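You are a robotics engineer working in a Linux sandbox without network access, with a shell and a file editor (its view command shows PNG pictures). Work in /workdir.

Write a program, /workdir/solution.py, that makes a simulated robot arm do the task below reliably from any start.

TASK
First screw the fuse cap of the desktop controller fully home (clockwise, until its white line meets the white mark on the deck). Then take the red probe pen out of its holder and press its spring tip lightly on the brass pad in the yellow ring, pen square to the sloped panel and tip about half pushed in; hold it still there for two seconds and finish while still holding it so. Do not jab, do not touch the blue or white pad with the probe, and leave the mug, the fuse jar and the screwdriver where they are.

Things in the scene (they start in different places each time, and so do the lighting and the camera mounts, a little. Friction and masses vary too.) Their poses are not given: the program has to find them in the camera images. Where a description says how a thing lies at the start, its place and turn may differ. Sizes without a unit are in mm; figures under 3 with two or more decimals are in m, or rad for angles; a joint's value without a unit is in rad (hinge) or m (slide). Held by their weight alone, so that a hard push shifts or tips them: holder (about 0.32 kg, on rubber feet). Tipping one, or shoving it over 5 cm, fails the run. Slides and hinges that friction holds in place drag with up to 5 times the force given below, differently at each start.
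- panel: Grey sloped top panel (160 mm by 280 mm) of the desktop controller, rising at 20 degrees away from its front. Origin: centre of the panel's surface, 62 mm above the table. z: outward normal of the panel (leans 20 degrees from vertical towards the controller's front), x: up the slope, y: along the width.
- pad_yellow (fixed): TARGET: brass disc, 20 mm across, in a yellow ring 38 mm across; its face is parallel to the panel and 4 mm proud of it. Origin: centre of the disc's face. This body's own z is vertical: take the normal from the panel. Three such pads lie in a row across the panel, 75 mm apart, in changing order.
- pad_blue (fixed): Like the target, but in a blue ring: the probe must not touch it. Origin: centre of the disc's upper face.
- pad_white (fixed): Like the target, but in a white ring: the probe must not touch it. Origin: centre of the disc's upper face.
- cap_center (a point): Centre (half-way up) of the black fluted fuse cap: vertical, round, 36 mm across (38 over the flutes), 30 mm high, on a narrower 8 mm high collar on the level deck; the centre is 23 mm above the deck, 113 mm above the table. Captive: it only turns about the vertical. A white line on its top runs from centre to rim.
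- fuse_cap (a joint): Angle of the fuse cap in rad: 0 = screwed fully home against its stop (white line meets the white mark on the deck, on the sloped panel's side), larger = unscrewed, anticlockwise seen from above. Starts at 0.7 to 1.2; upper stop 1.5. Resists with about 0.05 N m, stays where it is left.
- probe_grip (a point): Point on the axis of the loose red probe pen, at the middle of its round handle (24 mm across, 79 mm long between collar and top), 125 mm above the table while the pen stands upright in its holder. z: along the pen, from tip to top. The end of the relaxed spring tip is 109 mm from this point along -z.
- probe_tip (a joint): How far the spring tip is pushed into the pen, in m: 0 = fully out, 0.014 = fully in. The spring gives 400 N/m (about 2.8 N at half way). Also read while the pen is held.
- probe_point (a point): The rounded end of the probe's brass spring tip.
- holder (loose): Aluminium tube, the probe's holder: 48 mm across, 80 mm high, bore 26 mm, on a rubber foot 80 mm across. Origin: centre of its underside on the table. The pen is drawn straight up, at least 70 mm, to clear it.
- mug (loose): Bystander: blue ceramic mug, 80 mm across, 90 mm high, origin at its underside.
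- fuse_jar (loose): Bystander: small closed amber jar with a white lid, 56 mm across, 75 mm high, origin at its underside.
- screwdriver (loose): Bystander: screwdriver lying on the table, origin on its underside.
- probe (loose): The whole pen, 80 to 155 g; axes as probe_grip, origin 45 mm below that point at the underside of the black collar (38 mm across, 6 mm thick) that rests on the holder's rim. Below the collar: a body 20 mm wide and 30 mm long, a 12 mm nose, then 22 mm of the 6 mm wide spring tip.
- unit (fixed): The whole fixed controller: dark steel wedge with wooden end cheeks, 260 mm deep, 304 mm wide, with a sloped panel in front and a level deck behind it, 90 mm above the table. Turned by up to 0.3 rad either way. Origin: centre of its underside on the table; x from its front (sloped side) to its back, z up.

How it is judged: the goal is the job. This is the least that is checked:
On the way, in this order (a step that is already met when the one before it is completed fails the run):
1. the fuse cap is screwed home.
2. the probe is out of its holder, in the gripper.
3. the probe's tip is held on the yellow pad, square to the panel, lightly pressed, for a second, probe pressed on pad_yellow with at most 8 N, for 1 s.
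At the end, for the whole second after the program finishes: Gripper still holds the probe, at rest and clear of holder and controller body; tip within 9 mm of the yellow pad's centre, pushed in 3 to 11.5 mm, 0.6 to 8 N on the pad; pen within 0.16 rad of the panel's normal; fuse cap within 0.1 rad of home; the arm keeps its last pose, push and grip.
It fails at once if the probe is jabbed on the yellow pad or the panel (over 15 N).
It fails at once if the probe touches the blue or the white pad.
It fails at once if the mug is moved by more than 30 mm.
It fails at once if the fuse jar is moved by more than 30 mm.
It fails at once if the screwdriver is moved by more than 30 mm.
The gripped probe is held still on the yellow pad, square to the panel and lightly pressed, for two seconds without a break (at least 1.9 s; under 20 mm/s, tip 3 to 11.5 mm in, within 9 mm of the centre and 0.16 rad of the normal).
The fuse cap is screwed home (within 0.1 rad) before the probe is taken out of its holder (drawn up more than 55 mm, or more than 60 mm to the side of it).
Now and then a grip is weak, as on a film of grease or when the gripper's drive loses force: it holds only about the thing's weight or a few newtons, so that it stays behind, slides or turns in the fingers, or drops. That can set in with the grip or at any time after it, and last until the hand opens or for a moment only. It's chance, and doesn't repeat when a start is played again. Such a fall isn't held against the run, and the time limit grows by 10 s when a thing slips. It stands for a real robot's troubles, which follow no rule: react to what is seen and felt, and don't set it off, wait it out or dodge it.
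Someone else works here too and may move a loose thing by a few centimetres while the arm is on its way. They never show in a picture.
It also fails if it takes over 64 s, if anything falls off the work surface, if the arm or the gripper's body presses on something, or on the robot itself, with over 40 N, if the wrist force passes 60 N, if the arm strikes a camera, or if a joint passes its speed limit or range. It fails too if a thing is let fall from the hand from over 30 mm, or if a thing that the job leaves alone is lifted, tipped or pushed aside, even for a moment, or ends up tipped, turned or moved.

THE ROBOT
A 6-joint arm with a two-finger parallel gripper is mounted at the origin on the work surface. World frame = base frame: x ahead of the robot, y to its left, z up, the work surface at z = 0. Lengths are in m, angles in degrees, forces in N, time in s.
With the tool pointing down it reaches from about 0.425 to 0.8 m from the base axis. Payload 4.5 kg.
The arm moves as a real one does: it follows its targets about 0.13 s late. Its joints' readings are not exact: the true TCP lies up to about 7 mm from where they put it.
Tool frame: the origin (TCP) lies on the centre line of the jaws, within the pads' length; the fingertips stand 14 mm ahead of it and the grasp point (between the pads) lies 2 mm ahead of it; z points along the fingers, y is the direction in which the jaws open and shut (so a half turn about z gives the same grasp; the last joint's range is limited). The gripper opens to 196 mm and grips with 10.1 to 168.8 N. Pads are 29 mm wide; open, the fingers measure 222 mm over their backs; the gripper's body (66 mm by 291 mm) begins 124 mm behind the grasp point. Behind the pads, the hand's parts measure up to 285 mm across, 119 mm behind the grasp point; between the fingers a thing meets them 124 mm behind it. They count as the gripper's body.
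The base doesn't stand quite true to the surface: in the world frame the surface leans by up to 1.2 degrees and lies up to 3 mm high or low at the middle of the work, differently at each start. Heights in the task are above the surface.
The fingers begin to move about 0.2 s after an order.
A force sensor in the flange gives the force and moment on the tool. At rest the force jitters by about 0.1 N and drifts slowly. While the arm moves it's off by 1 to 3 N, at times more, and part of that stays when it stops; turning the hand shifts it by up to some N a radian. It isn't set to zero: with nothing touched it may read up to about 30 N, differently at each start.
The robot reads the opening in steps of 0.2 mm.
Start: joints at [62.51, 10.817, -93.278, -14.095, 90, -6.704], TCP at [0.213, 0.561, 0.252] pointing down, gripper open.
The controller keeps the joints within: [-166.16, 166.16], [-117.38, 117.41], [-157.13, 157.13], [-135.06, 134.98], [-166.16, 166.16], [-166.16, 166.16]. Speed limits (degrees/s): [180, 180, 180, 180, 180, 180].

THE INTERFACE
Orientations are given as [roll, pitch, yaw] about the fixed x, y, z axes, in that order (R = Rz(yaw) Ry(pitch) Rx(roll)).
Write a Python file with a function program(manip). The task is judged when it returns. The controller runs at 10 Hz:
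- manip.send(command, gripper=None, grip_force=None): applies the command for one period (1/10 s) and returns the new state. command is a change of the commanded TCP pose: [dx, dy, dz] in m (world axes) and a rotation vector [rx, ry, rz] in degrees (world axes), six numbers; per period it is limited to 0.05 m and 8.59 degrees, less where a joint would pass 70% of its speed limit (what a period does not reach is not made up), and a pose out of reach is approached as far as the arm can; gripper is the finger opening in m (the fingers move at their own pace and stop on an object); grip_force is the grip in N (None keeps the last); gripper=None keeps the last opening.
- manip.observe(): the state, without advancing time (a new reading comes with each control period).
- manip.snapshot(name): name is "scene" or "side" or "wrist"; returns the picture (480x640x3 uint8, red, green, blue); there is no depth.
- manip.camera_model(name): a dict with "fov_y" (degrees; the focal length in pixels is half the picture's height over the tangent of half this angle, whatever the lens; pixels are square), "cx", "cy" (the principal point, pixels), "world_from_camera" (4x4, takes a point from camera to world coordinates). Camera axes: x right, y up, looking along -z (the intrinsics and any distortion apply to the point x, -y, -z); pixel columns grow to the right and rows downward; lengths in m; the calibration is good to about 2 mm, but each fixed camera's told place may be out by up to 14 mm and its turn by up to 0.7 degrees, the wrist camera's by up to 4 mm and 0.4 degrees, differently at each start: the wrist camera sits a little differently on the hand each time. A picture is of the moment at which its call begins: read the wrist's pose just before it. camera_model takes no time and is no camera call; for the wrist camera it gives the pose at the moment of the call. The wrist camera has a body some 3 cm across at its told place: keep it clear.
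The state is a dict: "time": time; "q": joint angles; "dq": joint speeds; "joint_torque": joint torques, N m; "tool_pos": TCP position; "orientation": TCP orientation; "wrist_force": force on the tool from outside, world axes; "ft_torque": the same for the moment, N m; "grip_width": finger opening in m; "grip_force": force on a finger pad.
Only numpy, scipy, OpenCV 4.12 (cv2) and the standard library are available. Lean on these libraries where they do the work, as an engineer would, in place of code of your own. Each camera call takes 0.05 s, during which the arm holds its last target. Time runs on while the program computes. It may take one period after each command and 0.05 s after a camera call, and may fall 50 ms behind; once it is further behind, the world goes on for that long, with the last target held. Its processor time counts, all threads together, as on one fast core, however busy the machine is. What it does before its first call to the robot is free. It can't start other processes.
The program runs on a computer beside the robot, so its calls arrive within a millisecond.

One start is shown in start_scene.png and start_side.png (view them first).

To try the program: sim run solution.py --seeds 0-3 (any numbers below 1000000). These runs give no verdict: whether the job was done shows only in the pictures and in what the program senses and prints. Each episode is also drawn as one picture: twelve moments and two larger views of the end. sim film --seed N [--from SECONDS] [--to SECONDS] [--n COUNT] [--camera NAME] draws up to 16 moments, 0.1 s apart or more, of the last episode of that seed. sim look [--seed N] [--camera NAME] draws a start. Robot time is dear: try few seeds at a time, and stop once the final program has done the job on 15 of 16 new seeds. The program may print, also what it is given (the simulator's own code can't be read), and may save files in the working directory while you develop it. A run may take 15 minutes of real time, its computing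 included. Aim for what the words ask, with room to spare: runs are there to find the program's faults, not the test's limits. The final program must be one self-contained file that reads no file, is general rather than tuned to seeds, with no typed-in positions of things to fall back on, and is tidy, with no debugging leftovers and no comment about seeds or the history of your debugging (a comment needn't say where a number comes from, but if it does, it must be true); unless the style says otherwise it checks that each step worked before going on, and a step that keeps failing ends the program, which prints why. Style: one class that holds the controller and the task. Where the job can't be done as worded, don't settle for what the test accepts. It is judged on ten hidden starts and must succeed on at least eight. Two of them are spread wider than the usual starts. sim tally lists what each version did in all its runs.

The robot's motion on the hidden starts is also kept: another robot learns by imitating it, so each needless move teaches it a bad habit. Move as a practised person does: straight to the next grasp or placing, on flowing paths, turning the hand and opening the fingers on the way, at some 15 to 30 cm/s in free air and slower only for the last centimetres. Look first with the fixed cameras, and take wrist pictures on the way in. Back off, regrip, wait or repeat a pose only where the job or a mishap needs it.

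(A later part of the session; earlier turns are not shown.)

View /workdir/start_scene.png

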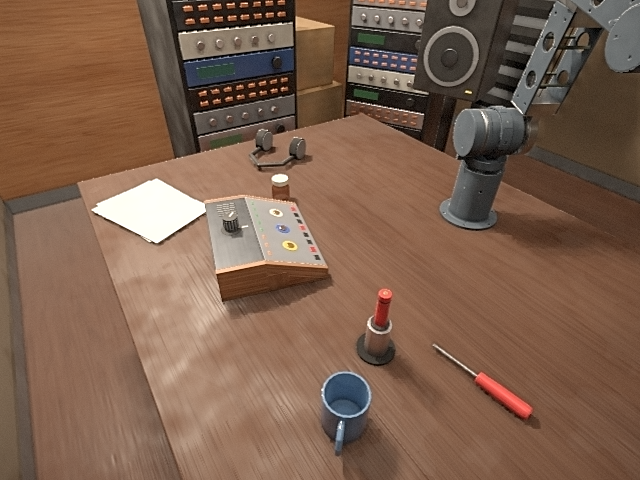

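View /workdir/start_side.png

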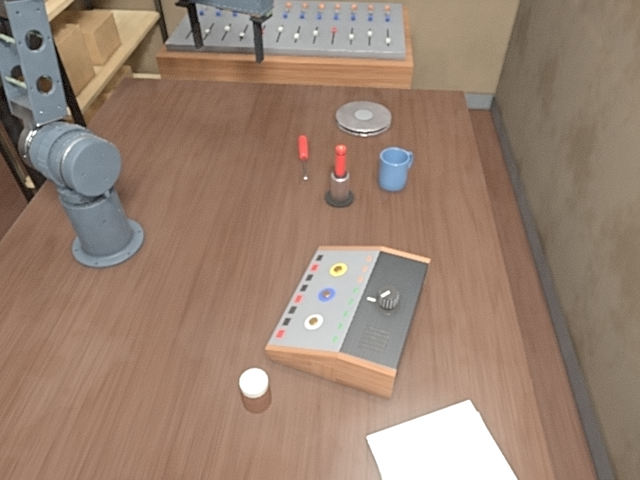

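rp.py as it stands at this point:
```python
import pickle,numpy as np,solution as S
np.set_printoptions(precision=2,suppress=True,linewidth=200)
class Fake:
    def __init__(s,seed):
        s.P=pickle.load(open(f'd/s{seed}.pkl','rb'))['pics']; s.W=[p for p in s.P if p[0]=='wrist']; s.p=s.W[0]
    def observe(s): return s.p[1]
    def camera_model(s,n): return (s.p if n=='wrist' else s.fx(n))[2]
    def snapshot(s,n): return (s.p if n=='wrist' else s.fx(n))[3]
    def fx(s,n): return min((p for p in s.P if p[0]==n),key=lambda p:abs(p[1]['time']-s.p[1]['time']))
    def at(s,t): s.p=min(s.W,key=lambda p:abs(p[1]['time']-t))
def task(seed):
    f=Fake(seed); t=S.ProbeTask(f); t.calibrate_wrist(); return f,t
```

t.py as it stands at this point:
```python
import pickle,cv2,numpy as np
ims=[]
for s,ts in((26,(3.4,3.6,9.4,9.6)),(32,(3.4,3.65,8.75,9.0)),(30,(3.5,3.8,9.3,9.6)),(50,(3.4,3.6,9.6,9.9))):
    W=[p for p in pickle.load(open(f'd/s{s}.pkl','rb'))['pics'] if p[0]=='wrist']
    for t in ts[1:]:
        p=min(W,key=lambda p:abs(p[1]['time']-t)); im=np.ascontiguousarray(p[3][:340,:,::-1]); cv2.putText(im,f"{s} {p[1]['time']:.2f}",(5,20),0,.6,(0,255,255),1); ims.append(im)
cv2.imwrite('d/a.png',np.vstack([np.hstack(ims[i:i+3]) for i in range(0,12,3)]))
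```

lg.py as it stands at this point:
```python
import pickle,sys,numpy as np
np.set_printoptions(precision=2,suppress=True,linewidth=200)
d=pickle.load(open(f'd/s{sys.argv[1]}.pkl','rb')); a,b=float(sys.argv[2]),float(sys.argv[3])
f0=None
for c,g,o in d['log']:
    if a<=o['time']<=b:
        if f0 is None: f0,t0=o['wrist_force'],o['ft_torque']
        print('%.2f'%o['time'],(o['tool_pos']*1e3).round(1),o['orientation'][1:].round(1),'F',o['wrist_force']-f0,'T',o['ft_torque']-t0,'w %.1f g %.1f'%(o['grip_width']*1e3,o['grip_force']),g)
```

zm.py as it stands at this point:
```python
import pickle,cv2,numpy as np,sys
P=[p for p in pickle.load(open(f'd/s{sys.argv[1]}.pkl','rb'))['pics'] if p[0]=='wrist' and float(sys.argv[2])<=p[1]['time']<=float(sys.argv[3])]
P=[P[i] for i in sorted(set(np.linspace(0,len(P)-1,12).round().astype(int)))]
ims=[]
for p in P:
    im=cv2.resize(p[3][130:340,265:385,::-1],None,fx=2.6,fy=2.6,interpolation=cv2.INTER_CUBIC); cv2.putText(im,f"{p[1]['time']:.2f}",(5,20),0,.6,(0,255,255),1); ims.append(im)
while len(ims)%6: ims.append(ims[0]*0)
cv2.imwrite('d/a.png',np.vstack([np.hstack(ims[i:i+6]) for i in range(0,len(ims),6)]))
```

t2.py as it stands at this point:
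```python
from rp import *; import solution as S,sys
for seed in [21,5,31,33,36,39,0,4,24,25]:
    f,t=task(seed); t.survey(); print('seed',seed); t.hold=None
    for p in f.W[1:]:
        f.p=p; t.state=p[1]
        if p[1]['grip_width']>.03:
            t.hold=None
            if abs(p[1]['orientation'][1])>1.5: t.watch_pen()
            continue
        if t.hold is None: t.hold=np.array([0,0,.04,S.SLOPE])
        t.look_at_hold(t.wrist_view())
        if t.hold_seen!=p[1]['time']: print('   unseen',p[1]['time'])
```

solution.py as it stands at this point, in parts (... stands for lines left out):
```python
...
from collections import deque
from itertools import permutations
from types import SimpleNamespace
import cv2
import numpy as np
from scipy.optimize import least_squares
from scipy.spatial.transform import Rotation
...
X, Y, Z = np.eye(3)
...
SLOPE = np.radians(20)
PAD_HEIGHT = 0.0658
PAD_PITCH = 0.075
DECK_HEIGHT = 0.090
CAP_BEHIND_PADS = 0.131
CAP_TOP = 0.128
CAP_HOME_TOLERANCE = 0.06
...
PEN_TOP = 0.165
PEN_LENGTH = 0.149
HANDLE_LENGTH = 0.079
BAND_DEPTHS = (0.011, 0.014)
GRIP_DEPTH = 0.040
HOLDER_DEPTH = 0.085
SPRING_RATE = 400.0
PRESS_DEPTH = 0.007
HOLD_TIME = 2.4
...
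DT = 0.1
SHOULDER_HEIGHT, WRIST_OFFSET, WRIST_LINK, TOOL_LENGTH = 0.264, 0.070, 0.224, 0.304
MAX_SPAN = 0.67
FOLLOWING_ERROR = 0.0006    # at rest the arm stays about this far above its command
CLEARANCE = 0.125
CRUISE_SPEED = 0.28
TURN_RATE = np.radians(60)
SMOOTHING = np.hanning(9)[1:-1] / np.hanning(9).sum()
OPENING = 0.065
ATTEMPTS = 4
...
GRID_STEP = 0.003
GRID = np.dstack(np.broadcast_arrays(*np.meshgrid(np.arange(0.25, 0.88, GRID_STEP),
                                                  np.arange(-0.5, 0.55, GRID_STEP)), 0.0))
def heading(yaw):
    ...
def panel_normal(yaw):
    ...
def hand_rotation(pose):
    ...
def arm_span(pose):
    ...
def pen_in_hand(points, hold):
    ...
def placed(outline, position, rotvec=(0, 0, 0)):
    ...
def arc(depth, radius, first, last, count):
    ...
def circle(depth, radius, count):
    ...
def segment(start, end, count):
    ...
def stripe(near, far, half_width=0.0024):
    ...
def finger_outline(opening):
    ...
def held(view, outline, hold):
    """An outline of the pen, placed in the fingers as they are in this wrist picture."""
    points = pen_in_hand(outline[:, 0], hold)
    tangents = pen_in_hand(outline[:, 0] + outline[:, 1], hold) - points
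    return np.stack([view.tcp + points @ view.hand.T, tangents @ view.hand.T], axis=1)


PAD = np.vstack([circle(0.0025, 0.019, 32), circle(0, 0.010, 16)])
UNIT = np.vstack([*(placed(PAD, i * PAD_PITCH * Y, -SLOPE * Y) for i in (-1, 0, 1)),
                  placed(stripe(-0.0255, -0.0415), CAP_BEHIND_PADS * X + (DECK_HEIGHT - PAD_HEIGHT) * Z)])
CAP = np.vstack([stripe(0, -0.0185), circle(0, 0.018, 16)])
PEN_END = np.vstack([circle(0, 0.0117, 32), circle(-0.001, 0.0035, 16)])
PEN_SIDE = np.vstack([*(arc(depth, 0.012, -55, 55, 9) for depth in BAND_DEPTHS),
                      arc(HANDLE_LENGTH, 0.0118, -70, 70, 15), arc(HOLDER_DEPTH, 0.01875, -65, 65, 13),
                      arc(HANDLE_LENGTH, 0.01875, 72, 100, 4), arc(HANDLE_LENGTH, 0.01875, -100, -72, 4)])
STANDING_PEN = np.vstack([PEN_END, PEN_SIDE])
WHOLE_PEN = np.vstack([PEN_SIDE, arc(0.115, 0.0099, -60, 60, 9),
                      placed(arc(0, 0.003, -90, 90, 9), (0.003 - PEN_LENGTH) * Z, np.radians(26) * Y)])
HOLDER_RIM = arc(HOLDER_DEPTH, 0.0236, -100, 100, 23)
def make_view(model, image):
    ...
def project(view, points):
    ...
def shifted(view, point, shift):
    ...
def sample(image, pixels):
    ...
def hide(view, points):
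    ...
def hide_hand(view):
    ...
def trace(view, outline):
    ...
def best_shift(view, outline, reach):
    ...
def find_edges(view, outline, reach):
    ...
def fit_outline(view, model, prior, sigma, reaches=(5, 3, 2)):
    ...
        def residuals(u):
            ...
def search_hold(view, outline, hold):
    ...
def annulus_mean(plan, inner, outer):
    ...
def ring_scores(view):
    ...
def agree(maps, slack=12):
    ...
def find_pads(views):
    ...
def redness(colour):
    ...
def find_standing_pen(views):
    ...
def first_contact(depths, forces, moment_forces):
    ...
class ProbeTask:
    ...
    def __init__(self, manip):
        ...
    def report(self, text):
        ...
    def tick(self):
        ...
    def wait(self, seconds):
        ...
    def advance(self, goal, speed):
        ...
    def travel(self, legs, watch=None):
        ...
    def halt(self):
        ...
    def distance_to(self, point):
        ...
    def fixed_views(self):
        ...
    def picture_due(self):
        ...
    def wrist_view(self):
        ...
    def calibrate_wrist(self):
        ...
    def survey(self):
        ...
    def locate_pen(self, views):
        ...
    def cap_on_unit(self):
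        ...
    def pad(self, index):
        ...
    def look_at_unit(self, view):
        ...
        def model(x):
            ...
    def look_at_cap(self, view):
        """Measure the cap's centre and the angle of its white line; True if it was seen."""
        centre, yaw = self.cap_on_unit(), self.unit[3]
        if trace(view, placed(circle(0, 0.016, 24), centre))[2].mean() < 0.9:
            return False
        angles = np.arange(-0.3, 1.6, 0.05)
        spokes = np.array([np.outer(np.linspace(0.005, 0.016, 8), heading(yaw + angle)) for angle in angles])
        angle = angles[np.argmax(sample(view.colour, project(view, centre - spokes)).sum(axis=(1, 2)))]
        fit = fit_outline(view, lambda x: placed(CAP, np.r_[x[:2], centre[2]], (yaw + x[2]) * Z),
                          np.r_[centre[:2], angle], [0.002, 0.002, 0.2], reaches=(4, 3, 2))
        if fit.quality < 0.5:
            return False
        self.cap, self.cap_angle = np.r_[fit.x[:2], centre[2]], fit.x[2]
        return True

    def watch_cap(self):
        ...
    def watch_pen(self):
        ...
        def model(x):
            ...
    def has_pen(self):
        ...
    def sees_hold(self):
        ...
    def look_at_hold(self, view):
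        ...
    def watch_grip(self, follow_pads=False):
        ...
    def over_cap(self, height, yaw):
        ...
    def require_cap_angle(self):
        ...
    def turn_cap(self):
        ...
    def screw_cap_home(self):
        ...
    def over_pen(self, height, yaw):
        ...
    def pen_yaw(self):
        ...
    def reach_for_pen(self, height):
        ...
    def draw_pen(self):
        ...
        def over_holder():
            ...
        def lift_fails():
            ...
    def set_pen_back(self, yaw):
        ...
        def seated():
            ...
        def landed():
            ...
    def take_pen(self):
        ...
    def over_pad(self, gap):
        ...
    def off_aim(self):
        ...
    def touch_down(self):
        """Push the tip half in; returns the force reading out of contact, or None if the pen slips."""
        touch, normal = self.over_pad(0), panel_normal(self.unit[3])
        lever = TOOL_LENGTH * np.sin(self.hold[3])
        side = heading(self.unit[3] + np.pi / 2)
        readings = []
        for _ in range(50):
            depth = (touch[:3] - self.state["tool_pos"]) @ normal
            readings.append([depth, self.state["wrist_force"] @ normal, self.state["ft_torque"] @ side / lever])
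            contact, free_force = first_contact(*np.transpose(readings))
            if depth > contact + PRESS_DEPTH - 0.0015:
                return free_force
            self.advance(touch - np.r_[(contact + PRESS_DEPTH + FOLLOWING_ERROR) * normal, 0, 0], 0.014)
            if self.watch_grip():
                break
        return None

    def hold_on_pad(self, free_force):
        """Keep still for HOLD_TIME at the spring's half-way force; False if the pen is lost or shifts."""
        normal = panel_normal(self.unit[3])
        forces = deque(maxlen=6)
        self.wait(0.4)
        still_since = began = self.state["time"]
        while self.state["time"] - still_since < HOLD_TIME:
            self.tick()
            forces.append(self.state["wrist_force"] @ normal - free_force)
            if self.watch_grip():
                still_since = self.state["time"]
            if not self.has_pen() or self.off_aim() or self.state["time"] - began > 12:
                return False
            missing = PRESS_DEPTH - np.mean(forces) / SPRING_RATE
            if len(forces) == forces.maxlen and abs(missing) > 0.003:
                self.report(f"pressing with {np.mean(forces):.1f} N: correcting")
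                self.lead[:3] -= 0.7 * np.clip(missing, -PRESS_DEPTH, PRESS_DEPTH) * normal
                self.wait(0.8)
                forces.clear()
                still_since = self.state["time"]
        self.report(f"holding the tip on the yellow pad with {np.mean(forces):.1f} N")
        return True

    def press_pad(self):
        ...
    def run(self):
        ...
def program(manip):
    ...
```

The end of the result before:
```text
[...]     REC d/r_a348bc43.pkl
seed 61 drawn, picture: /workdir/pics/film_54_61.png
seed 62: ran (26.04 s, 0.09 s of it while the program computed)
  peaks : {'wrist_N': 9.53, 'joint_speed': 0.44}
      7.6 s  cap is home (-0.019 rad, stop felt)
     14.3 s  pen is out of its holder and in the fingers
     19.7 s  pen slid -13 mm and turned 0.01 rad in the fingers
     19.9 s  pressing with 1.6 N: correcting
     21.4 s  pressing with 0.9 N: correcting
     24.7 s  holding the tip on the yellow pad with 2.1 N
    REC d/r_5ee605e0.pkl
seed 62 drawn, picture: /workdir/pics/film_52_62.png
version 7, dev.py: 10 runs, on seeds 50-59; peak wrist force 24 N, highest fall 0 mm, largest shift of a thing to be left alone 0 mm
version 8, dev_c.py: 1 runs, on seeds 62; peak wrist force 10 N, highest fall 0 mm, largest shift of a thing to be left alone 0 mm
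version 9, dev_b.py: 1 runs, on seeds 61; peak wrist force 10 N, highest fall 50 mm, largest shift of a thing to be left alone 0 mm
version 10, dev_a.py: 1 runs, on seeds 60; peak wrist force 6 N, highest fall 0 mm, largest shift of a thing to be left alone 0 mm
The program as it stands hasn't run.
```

```bash
cd /workdir; mv d/r_3ae97eff.pkl d/s60.pkl; mv d/r_a348bc43.pkl d/s61.pkl; mv d/r_5ee605e0.pkl d/s62.pkl
cat > t.py <<'E'
from rp import *; import solution as S,cv2
ims=[]
for seed in (60,51,32,33,27,50):
    f,t=task(seed); t.survey(); o=[]
    for p in f.W[1:]:
        f.p=p; t.state=p[1]; t.pictured=-9
        if abs(p[1]['orientation'][1])>1.5: break
        v=S.hide_hand(t.wrist_view()); last=p
        after=o and p[1]['time']-tl>1.5; tl=p[1]['time']
        if after: t.look_at_cap(v)
        else: t.watch_cap()
        o.append((round(t.unit[3],3),t.cap_angle and round(t.cap_angle,3)))
    print(seed,np.array(o,float).T.round(3).tolist())
    c=S.project(v,t.cap).astype(int); im=cv2.resize(v.image[c[1]-70:c[1]+70,c[0]-70:c[0]+70],None,fx=4,fy=4,interpolation=cv2.INTER_CUBIC)
    for q in S.project(v,S.placed(S.CAP,t.cap,(t.unit[3]+t.cap_angle)*S.Z)[:,0]): cv2.circle(im,tuple(((q-c+70.5)*4-.5).round().astype(int)),1,(0,255,0),-1)
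    ims.append(im)
cv2.imwrite('d/a.png',np.vstack([np.hstack(ims[:3]),np.hstack(ims[3:])])[...,::-1])
E
python3 t.py; python3 lg.py 62 19 22.6
```

View /workdir/d/a.png

```text
60 [[0.3, 0.3, 0.3, 0.3, 0.3, 0.3, 0.3, 0.3, 0.3, 0.3, 0.3], [nan, nan, nan, nan, nan, nan, nan, nan, nan, nan, nan]]
19.14 [386.4 -62.3 160.6] [-0.4 -6.8] F [0. 0. 0.] T [0. 0. 0.] w 23.3 g 39.9 0.0
19.24 [386.4 -62.3 160.6] [-0.4 -6.8] F [-0.4   0.1   0.57] T [-0.   -0.   -0.02] w 23.3 g 39.9 0.0
19.39 [386.4 -62.3 160.6] [-0.4 -6.8] F [-0.42 -0.24 -0.02] T [-0.01  0.02  0.  ] w 23.3 g 39.9 0.0243
19.49 [386.4 -62.3 160.6] [-0.4 -6.8] F [-0.19 -0.09  0.22] T [-0.01  0.    0.  ] w 23.3 g 39.9 0.0
19.64 [386.2 -62.2 160.4] [-0.4 -6.8] F [ 0.07 -0.19 -2.15] T [ 0.04 -0.18 -0.  ] w 23.3 g 40.0 0.0
19.74 [386.2 -62.2 160.3] [-0.3 -6.8] F [ 0.38 -0.07 -2.29] T [ 0.02 -0.2  -0.01] w 23.3 g 40.0 0.0
19.89 [386.2 -62.2 160.3] [-0.3 -6.8] F [ 0.61 -0.25 -1.87] T [ 0.02 -0.17  0.01] w 22.7 g 100.0 0.0
19.99 [386.2 -62.2 160.3] [-0.3 -6.8] F [ 0.69 -0.01 -2.6 ] T [ 0.01 -0.17 -0.01] w 22.7 g 100.0 0.0
20.09 [386.2 -62.2 160.2] [-0.3 -6.8] F [ 0.51 -0.38 -1.99] T [ 0.03 -0.19  0.02] w 22.7 g 100.0 0.0
20.19 [386.3 -62.2 160. ] [-0.3 -6.8] F [ 0.61 -0.28 -2.22] T [ 0.01 -0.2  -0.  ] w 22.7 g 100.0 0.0
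20.29 [386.5 -62.3 159.8] [-0.4 -6.8] F [ 0.39  0.08 -2.21] T [ 0.04 -0.16 -0.01] w 22.7 g 100.0 0.0
20.39 [386.7 -62.3 159.3] [-0.4 -6.8] F [ 0.53  0.47 -1.66] T [ 0.03 -0.13 -0.  ] w 22.7 g 100.0 0.0
20.49 [386.9 -62.4 159. ] [-0.4 -6.8] F [ 0.93  0.71 -1.85] T [ 0.04 -0.12  0.01] w 22.7 g 100.0 0.0
20.59 [387.  -62.4 158.7] [-0.4 -6.8] F [ 0.78  0.55 -1.81] T [ 0.05 -0.13 -0.  ] w 22.7 g 100.0 0.0
20.69 [387.1 -62.4 158.6] [-0.4 -6.8] F [ 0.78  0.46 -1.55] T [ 0.07 -0.1  -0.  ] w 22.7 g 100.0 0.0
20.79 [387.1 -62.4 158.6] [-0.4 -6.8] F [ 0.74  0.78 -1.49] T [ 0.05 -0.1   0.  ] w 22.7 g 100.0 0.0
20.94 [387.1 -62.4 158.6] [-0.4 -6.8] F [ 0.81  0.44 -1.25] T [ 0.04 -0.11 -0.01] w 22.7 g 100.0 0.0
21.04 [387.1 -62.4 158.6] [-0.4 -6.8] F [ 0.69  0.51 -1.51] T [ 0.06 -0.11 -0.01] w 22.7 g 100.0 0.0
21.19 [387.1 -62.4 158.6] [-0.4 -6.8] F [ 0.61  0.43 -1.23] T [ 0.05 -0.11 -0.01] w 22.7 g 100.0 0.0
21.29 [387.1 -62.4 158.6] [-0.4 -6.8] F [ 0.58  0.38 -1.47] T [ 0.05 -0.12 -0.01] w 22.7 g 100.0 0.0
21.44 [387.1 -62.4 158.6] [-0.4 -6.8] F [ 0.6   0.43 -1.38] T [ 0.06 -0.11 -0.01] w 22.7 g 100.0 0.0
21.54 [387.1 -62.4 158.6] [-0.4 -6.8] F [ 0.63  0.56 -1.25] T [ 0.04 -0.1  -0.01] w 22.7 g 100.0 0.0
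21.64 [387.2 -62.4 158.5] [-0.4 -6.8] F [ 0.54  0.45 -1.79] T [ 0.06 -0.11  0.02] w 22.7 g 100.0 0.0
21.74 [387.3 -62.4 158.1] [-0.4 -6.8] F [ 0.55  0.81 -1.41] T [ 0.05 -0.09 -0.02] w 22.7 g 100.0 0.0
21.84 [387.5 -62.5 157.6] [-0.4 -6.8] F [ 0.49  0.53 -1.46] T [ 0.02 -0.07 -0.01] w 22.7 g 100.0 0.0
21.94 [387.8 -62.5 156.9] [-0.4 -6.8] F [ 0.58  0.3  -1.03] T [ 0.05 -0.08 -0.02] w 22.7 g 100.0 0.0
22.04 [388.  -62.5 156.3] [-0.4 -6.8] F [ 0.29  0.52 -0.44] T [ 0.05 -0.07 -0.01] w 22.7 g 100.0 0.0
22.14 [388.2 -62.6 155.9] [-0.4 -6.8] F [ 0.26  0.71 -0.18] T [ 0.06 -0.1  -0.  ] w 22.7 g 100.0 0.0
22.24 [388.3 -62.6 155.7] [-0.4 -6.8] F [ 0.2   0.39 -0.15] T [ 0.03 -0.09 -0.03] w 22.7 g 99.9 0.0
22.34 [388.3 -62.6 155.6] [-0.4 -6.8] F [ 0.36  0.3  -0.13] T [ 0.04 -0.12 -0.01] w 22.7 g 99.9 0.0
22.49 [388.3 -62.6 155.6] [-0.4 -6.8] F [ 0.3   0.53 -0.45] T [ 0.04 -0.12 -0.  ] w 22.7 g 99.9 0.0
22.59 [388.2 -62.6 155.6] [-0.4 -6.8] F [ 0.13  0.39 -0.14] T [ 0.03 -0.1   0.  ] w 22.7 g 99.9 0.0
Traceback (most recent call last):
  File "/workdir/t.py", line 15, in <module>
    for q in S.project(v,S.placed(S.CAP,t.cap,(t.unit[3]+t.cap_angle)*S.Z)[:,0]): cv2.circle(im,tuple(((q-c+70.5)*4-.5).round().astype(int)),1,(0,255,0),-1)
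                                               ~~~~~~~~~^~~~~~~~~~~~
TypeError: unsupported operand type(s) for +: 'float' and 'NoneType'
```

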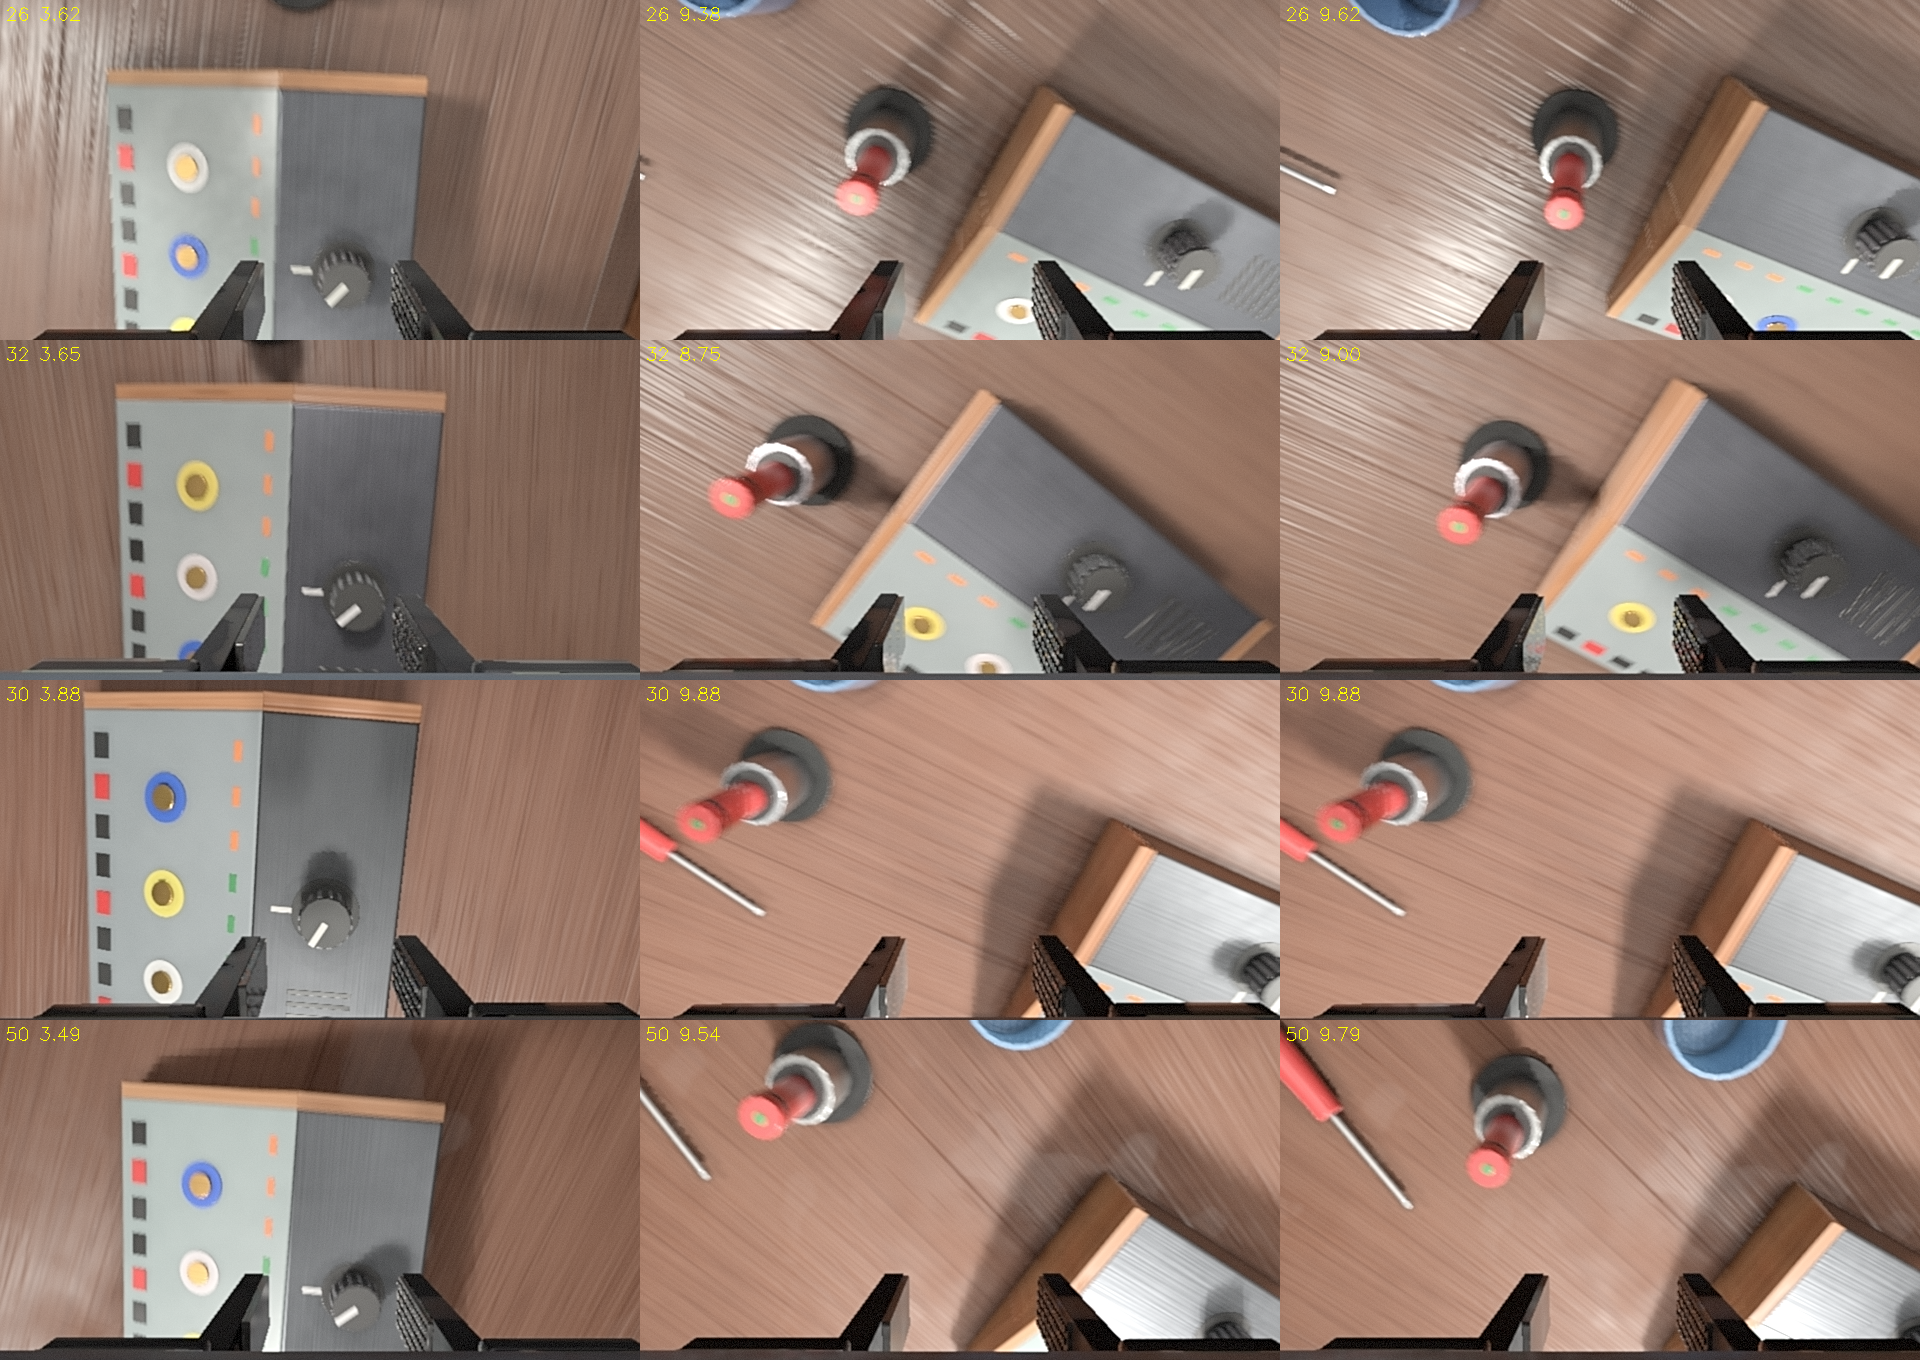

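```bash
cd /workdir; sed -i 's/else: t.watch_cap()/else: t.pictured=-9; t.watch_cap()/' t.py; python3 t.py; cp d/a.png d/b.png; python3 zm.py 62 19 21
cat > t2.py <<'E'
from rp import *; from solution import *
f,t=task(62); t.survey(); t.hold=np.array([0,0,.04,SLOPE])
for p in f.W:
    if 18.9<p[1]['time']<21.5:
        f.p=p; t.state=p[1]; v=t.wrist_view(); print(round(p[1]['time'],2),end=' ')
        for st in (t.hold,search_hold(v,WHOLE_PEN,t.hold)):
            r=fit_outline(v,lambda x:held(v,WHOLE_PEN,x),np.r_[0,0,st[2:]],[.0007,.001,.003,.05],reaches=(3,2)); print(r.x*[1e3,1e3,1e3,57.3],round(r.quality,2),end=' ')
        print(); t.look_at_hold(v)
E
python3 t2.py
```

View /workdir/d/b.png

View /workdir/d/a.png

```text
60 [[0.3, 0.306, 0.3, 0.3, 0.3, 0.3, 0.3, 0.3, 0.3, 0.311, 0.311], [nan, nan, 0.978, 0.94, 0.904, 0.927, 0.927, 0.91, 0.924, 0.906, -0.065]]
51 [[-0.18, -0.158, -0.158, -0.158, -0.158, -0.158, -0.158], [nan, nan, 1.169, 1.19, 1.194, 1.186, -0.036]]
32 [[-0.12, -0.12, -0.099, -0.1, -0.102, -0.102], [nan, nan, 0.785, 0.793, 0.81, 0.038]]
33 [[-0.12, -0.139, -0.141, -0.142, -0.142, -0.14, -0.14], [nan, nan, 0.997, 0.968, 0.973, 0.965, 0.036]]
27 [[-0.12, -0.1, -0.091, -0.088, -0.098, -0.098, -0.098], [nan, 0.846, 0.799, 0.835, 0.836, 0.844, 0.031]]
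50 [[0.3, 0.288, 0.29, 0.29, 0.289, 0.289, 0.289], [nan, 0.663, 0.706, 0.708, 0.709, 0.703, -0.019]]
18.99 [-0.1   0.21 39.87 19.66] 0.76 [-0.03  0.21 39.97 19.63] 0.79 
19.24 [-0.09  0.23 39.86 19.65] 0.75 [-0.07  0.23 39.89 19.64] 0.75 
19.49 [-0.07  0.16 39.71 19.49] 0.74 [-0.05  0.17 39.74 19.48] 0.76 
19.74 [-0.09 -0.12 40.42 19.36] 0.32 [-0.34  0.33 52.94 20.06] 0.67 
 19.7 s  pen slid -13 mm and turned 0.01 rad in the fingers
20.79 [-0.39  0.39 52.81 20.24] 0.71 [-0.34  0.3  52.36 19.42] 0.62 
21.04 [-0.42  0.4  52.78 20.21] 0.74 [-0.32  0.39 51.78 18.26] 0.67 
21.29 [-0.41  0.41 52.88 20.3 ] 0.69 [-0.39  0.41 52.92 20.3 ] 0.69
```

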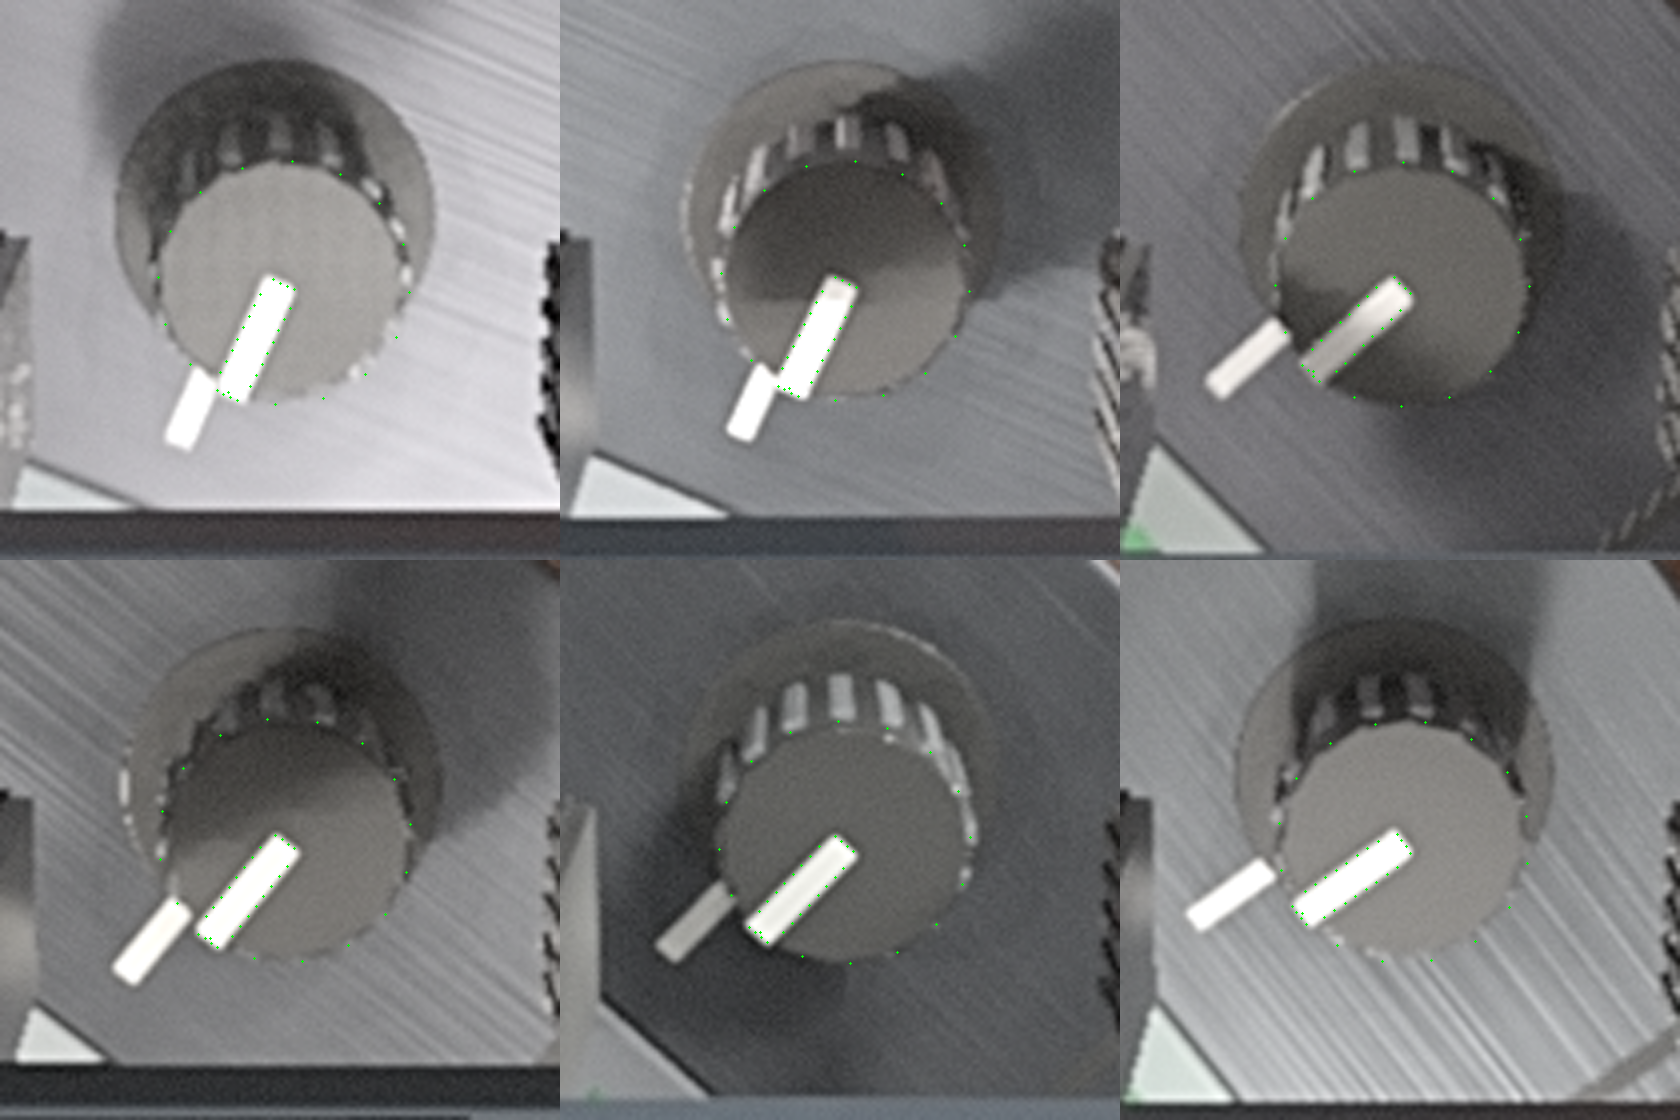

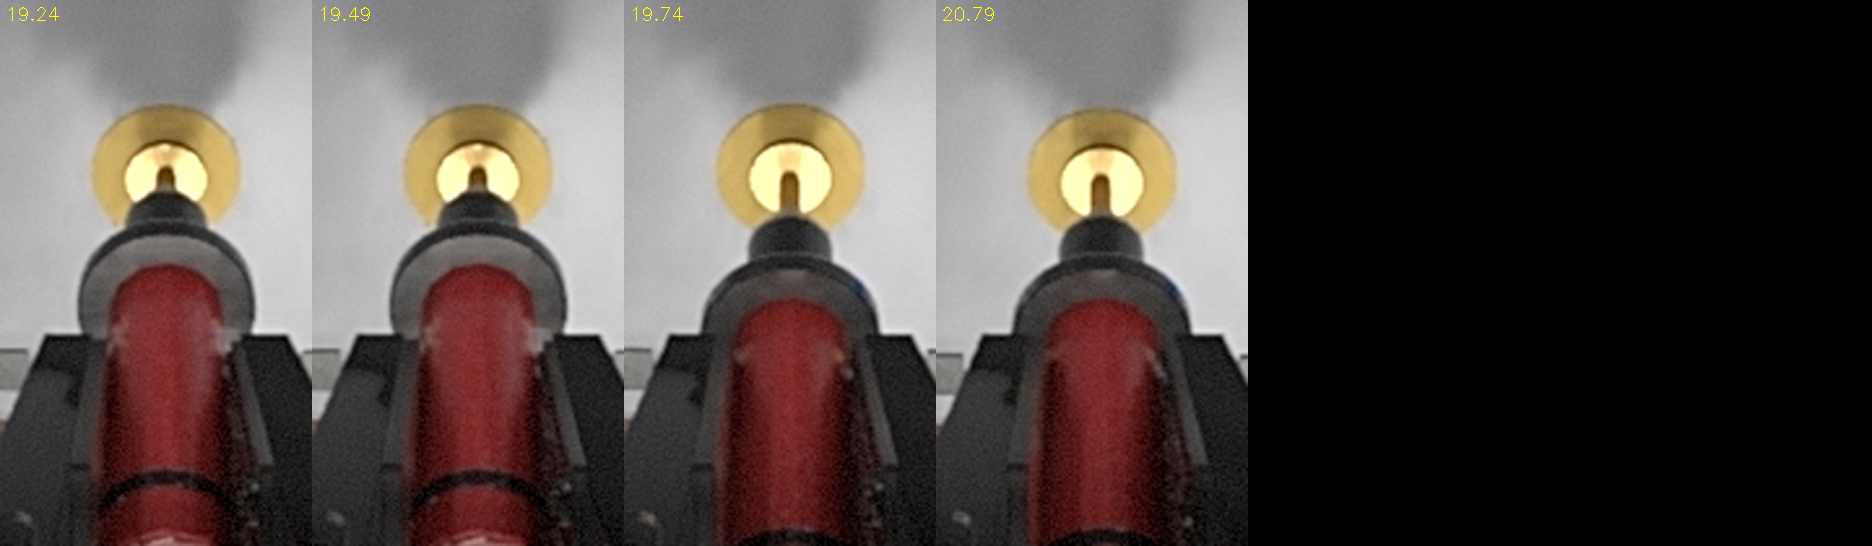

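```bash
cd /workdir; python3 - <<'E'
s=open('solution.py').read()
def rep(a,b):
    global s
    assert s.count(a)==1,(a,s.count(a))
    s=s.replace(a,b)
rep('''CAP = np.vstack([stripe(0, -0.0185), circle(0, 0.018, 16)])
''','''CAP_RIM = circle(0, 0.0178, 16)
''')
rep('''        fit = fit_outline(view, lambda x: placed(CAP, np.r_[x[:2], centre[2]], (yaw + x[2]) * Z),
                          np.r_[centre[:2], angle], [0.002, 0.002, 0.2], reaches=(4, 3, 2))
''','''
        def model(x):  # the line's width is fitted too: bright light makes it look wider
            return placed(np.vstack([stripe(0, -0.0185, x[3]), CAP_RIM]), np.r_[x[:2], centre[2]], (yaw + x[2]) * Z)

        fit = fit_outline(view, model, np.r_[centre[:2], angle, 0.0027], [0.002, 0.002, 0.2, 0.0005], (5, 4, 3, 2))
''')
rep('''            if self.watch_grip():
                still_since = self.state["time"]
''','''            if self.watch_grip():
                forces.clear()
                still_since = self.state["time"]
''')
rep('''            missing = PRESS_DEPTH - np.mean(forces) / SPRING_RATE
            if len(forces) == forces.maxlen and abs(missing) > 0.003:
''','''            missing = PRESS_DEPTH - np.mean(forces) / SPRING_RATE if len(forces) == forces.maxlen else 0
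            if abs(missing) > 0.003:
''')
rep("0.7 * np.clip(missing","0.9 * np.clip(missing")
open('solution.py','w').write(s)
E
cat > t.py <<'E'
from rp import *; import solution as S,cv2
R=[];sp=[]
for seed in [0,1,2,3,4,5,60,61,62,*range(20,28),*range(30,42),*range(50,60)]:
    f,t=task(seed); t.survey(); o=[]
    for p in f.W[1:]:
        f.p=p; t.state=p[1]; t.pictured=-9
        if abs(p[1]['orientation'][1])>1.5: break
        after=o and p[1]['time']-tl>1.5; tl=p[1]['time']
        if after: ok=t.look_at_cap(S.hide_hand(t.wrist_view()))
        else: t.watch_cap()
        o.append(t.cap_angle)
    R.append(o[-1]); sp.append(o[-2]-o[-3] if o[-3] else 0)
np.set_printoptions(precision=3)
print(np.array(R),np.std(R),np.array(sp))
E
python3 t.py
```

```text
[-0.008 -0.001  0.003  0.006 -0.022 -0.005 -0.039  0.009 -0.019 -0.009 -0.003  0.014  0.009  0.014 -0.008 -0.001  0.051 -0.011  0.004  0.017  0.007  0.007 -0.01   0.008  0.004 -0.004  0.003 -0.02
  0.017 -0.014 -0.017 -0.021 -0.017  0.014 -0.011 -0.012  0.001 -0.005 -0.004] 0.015079939558578555 [-0.008  0.008  0.001  0.007 -0.015  0.034 -0.003 -0.002  0.039  0.005  0.01  -0.008  0.    -0.005  0.022  0.012  0.024 -0.014  0.012  0.001  0.011 -0.004  0.007  0.031 -0.     0.     0.001 -0.014
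 -0.002 -0.008  0.011  0.012  0.01  -0.006  0.003  0.006 -0.008  0.009 -0.011]
```

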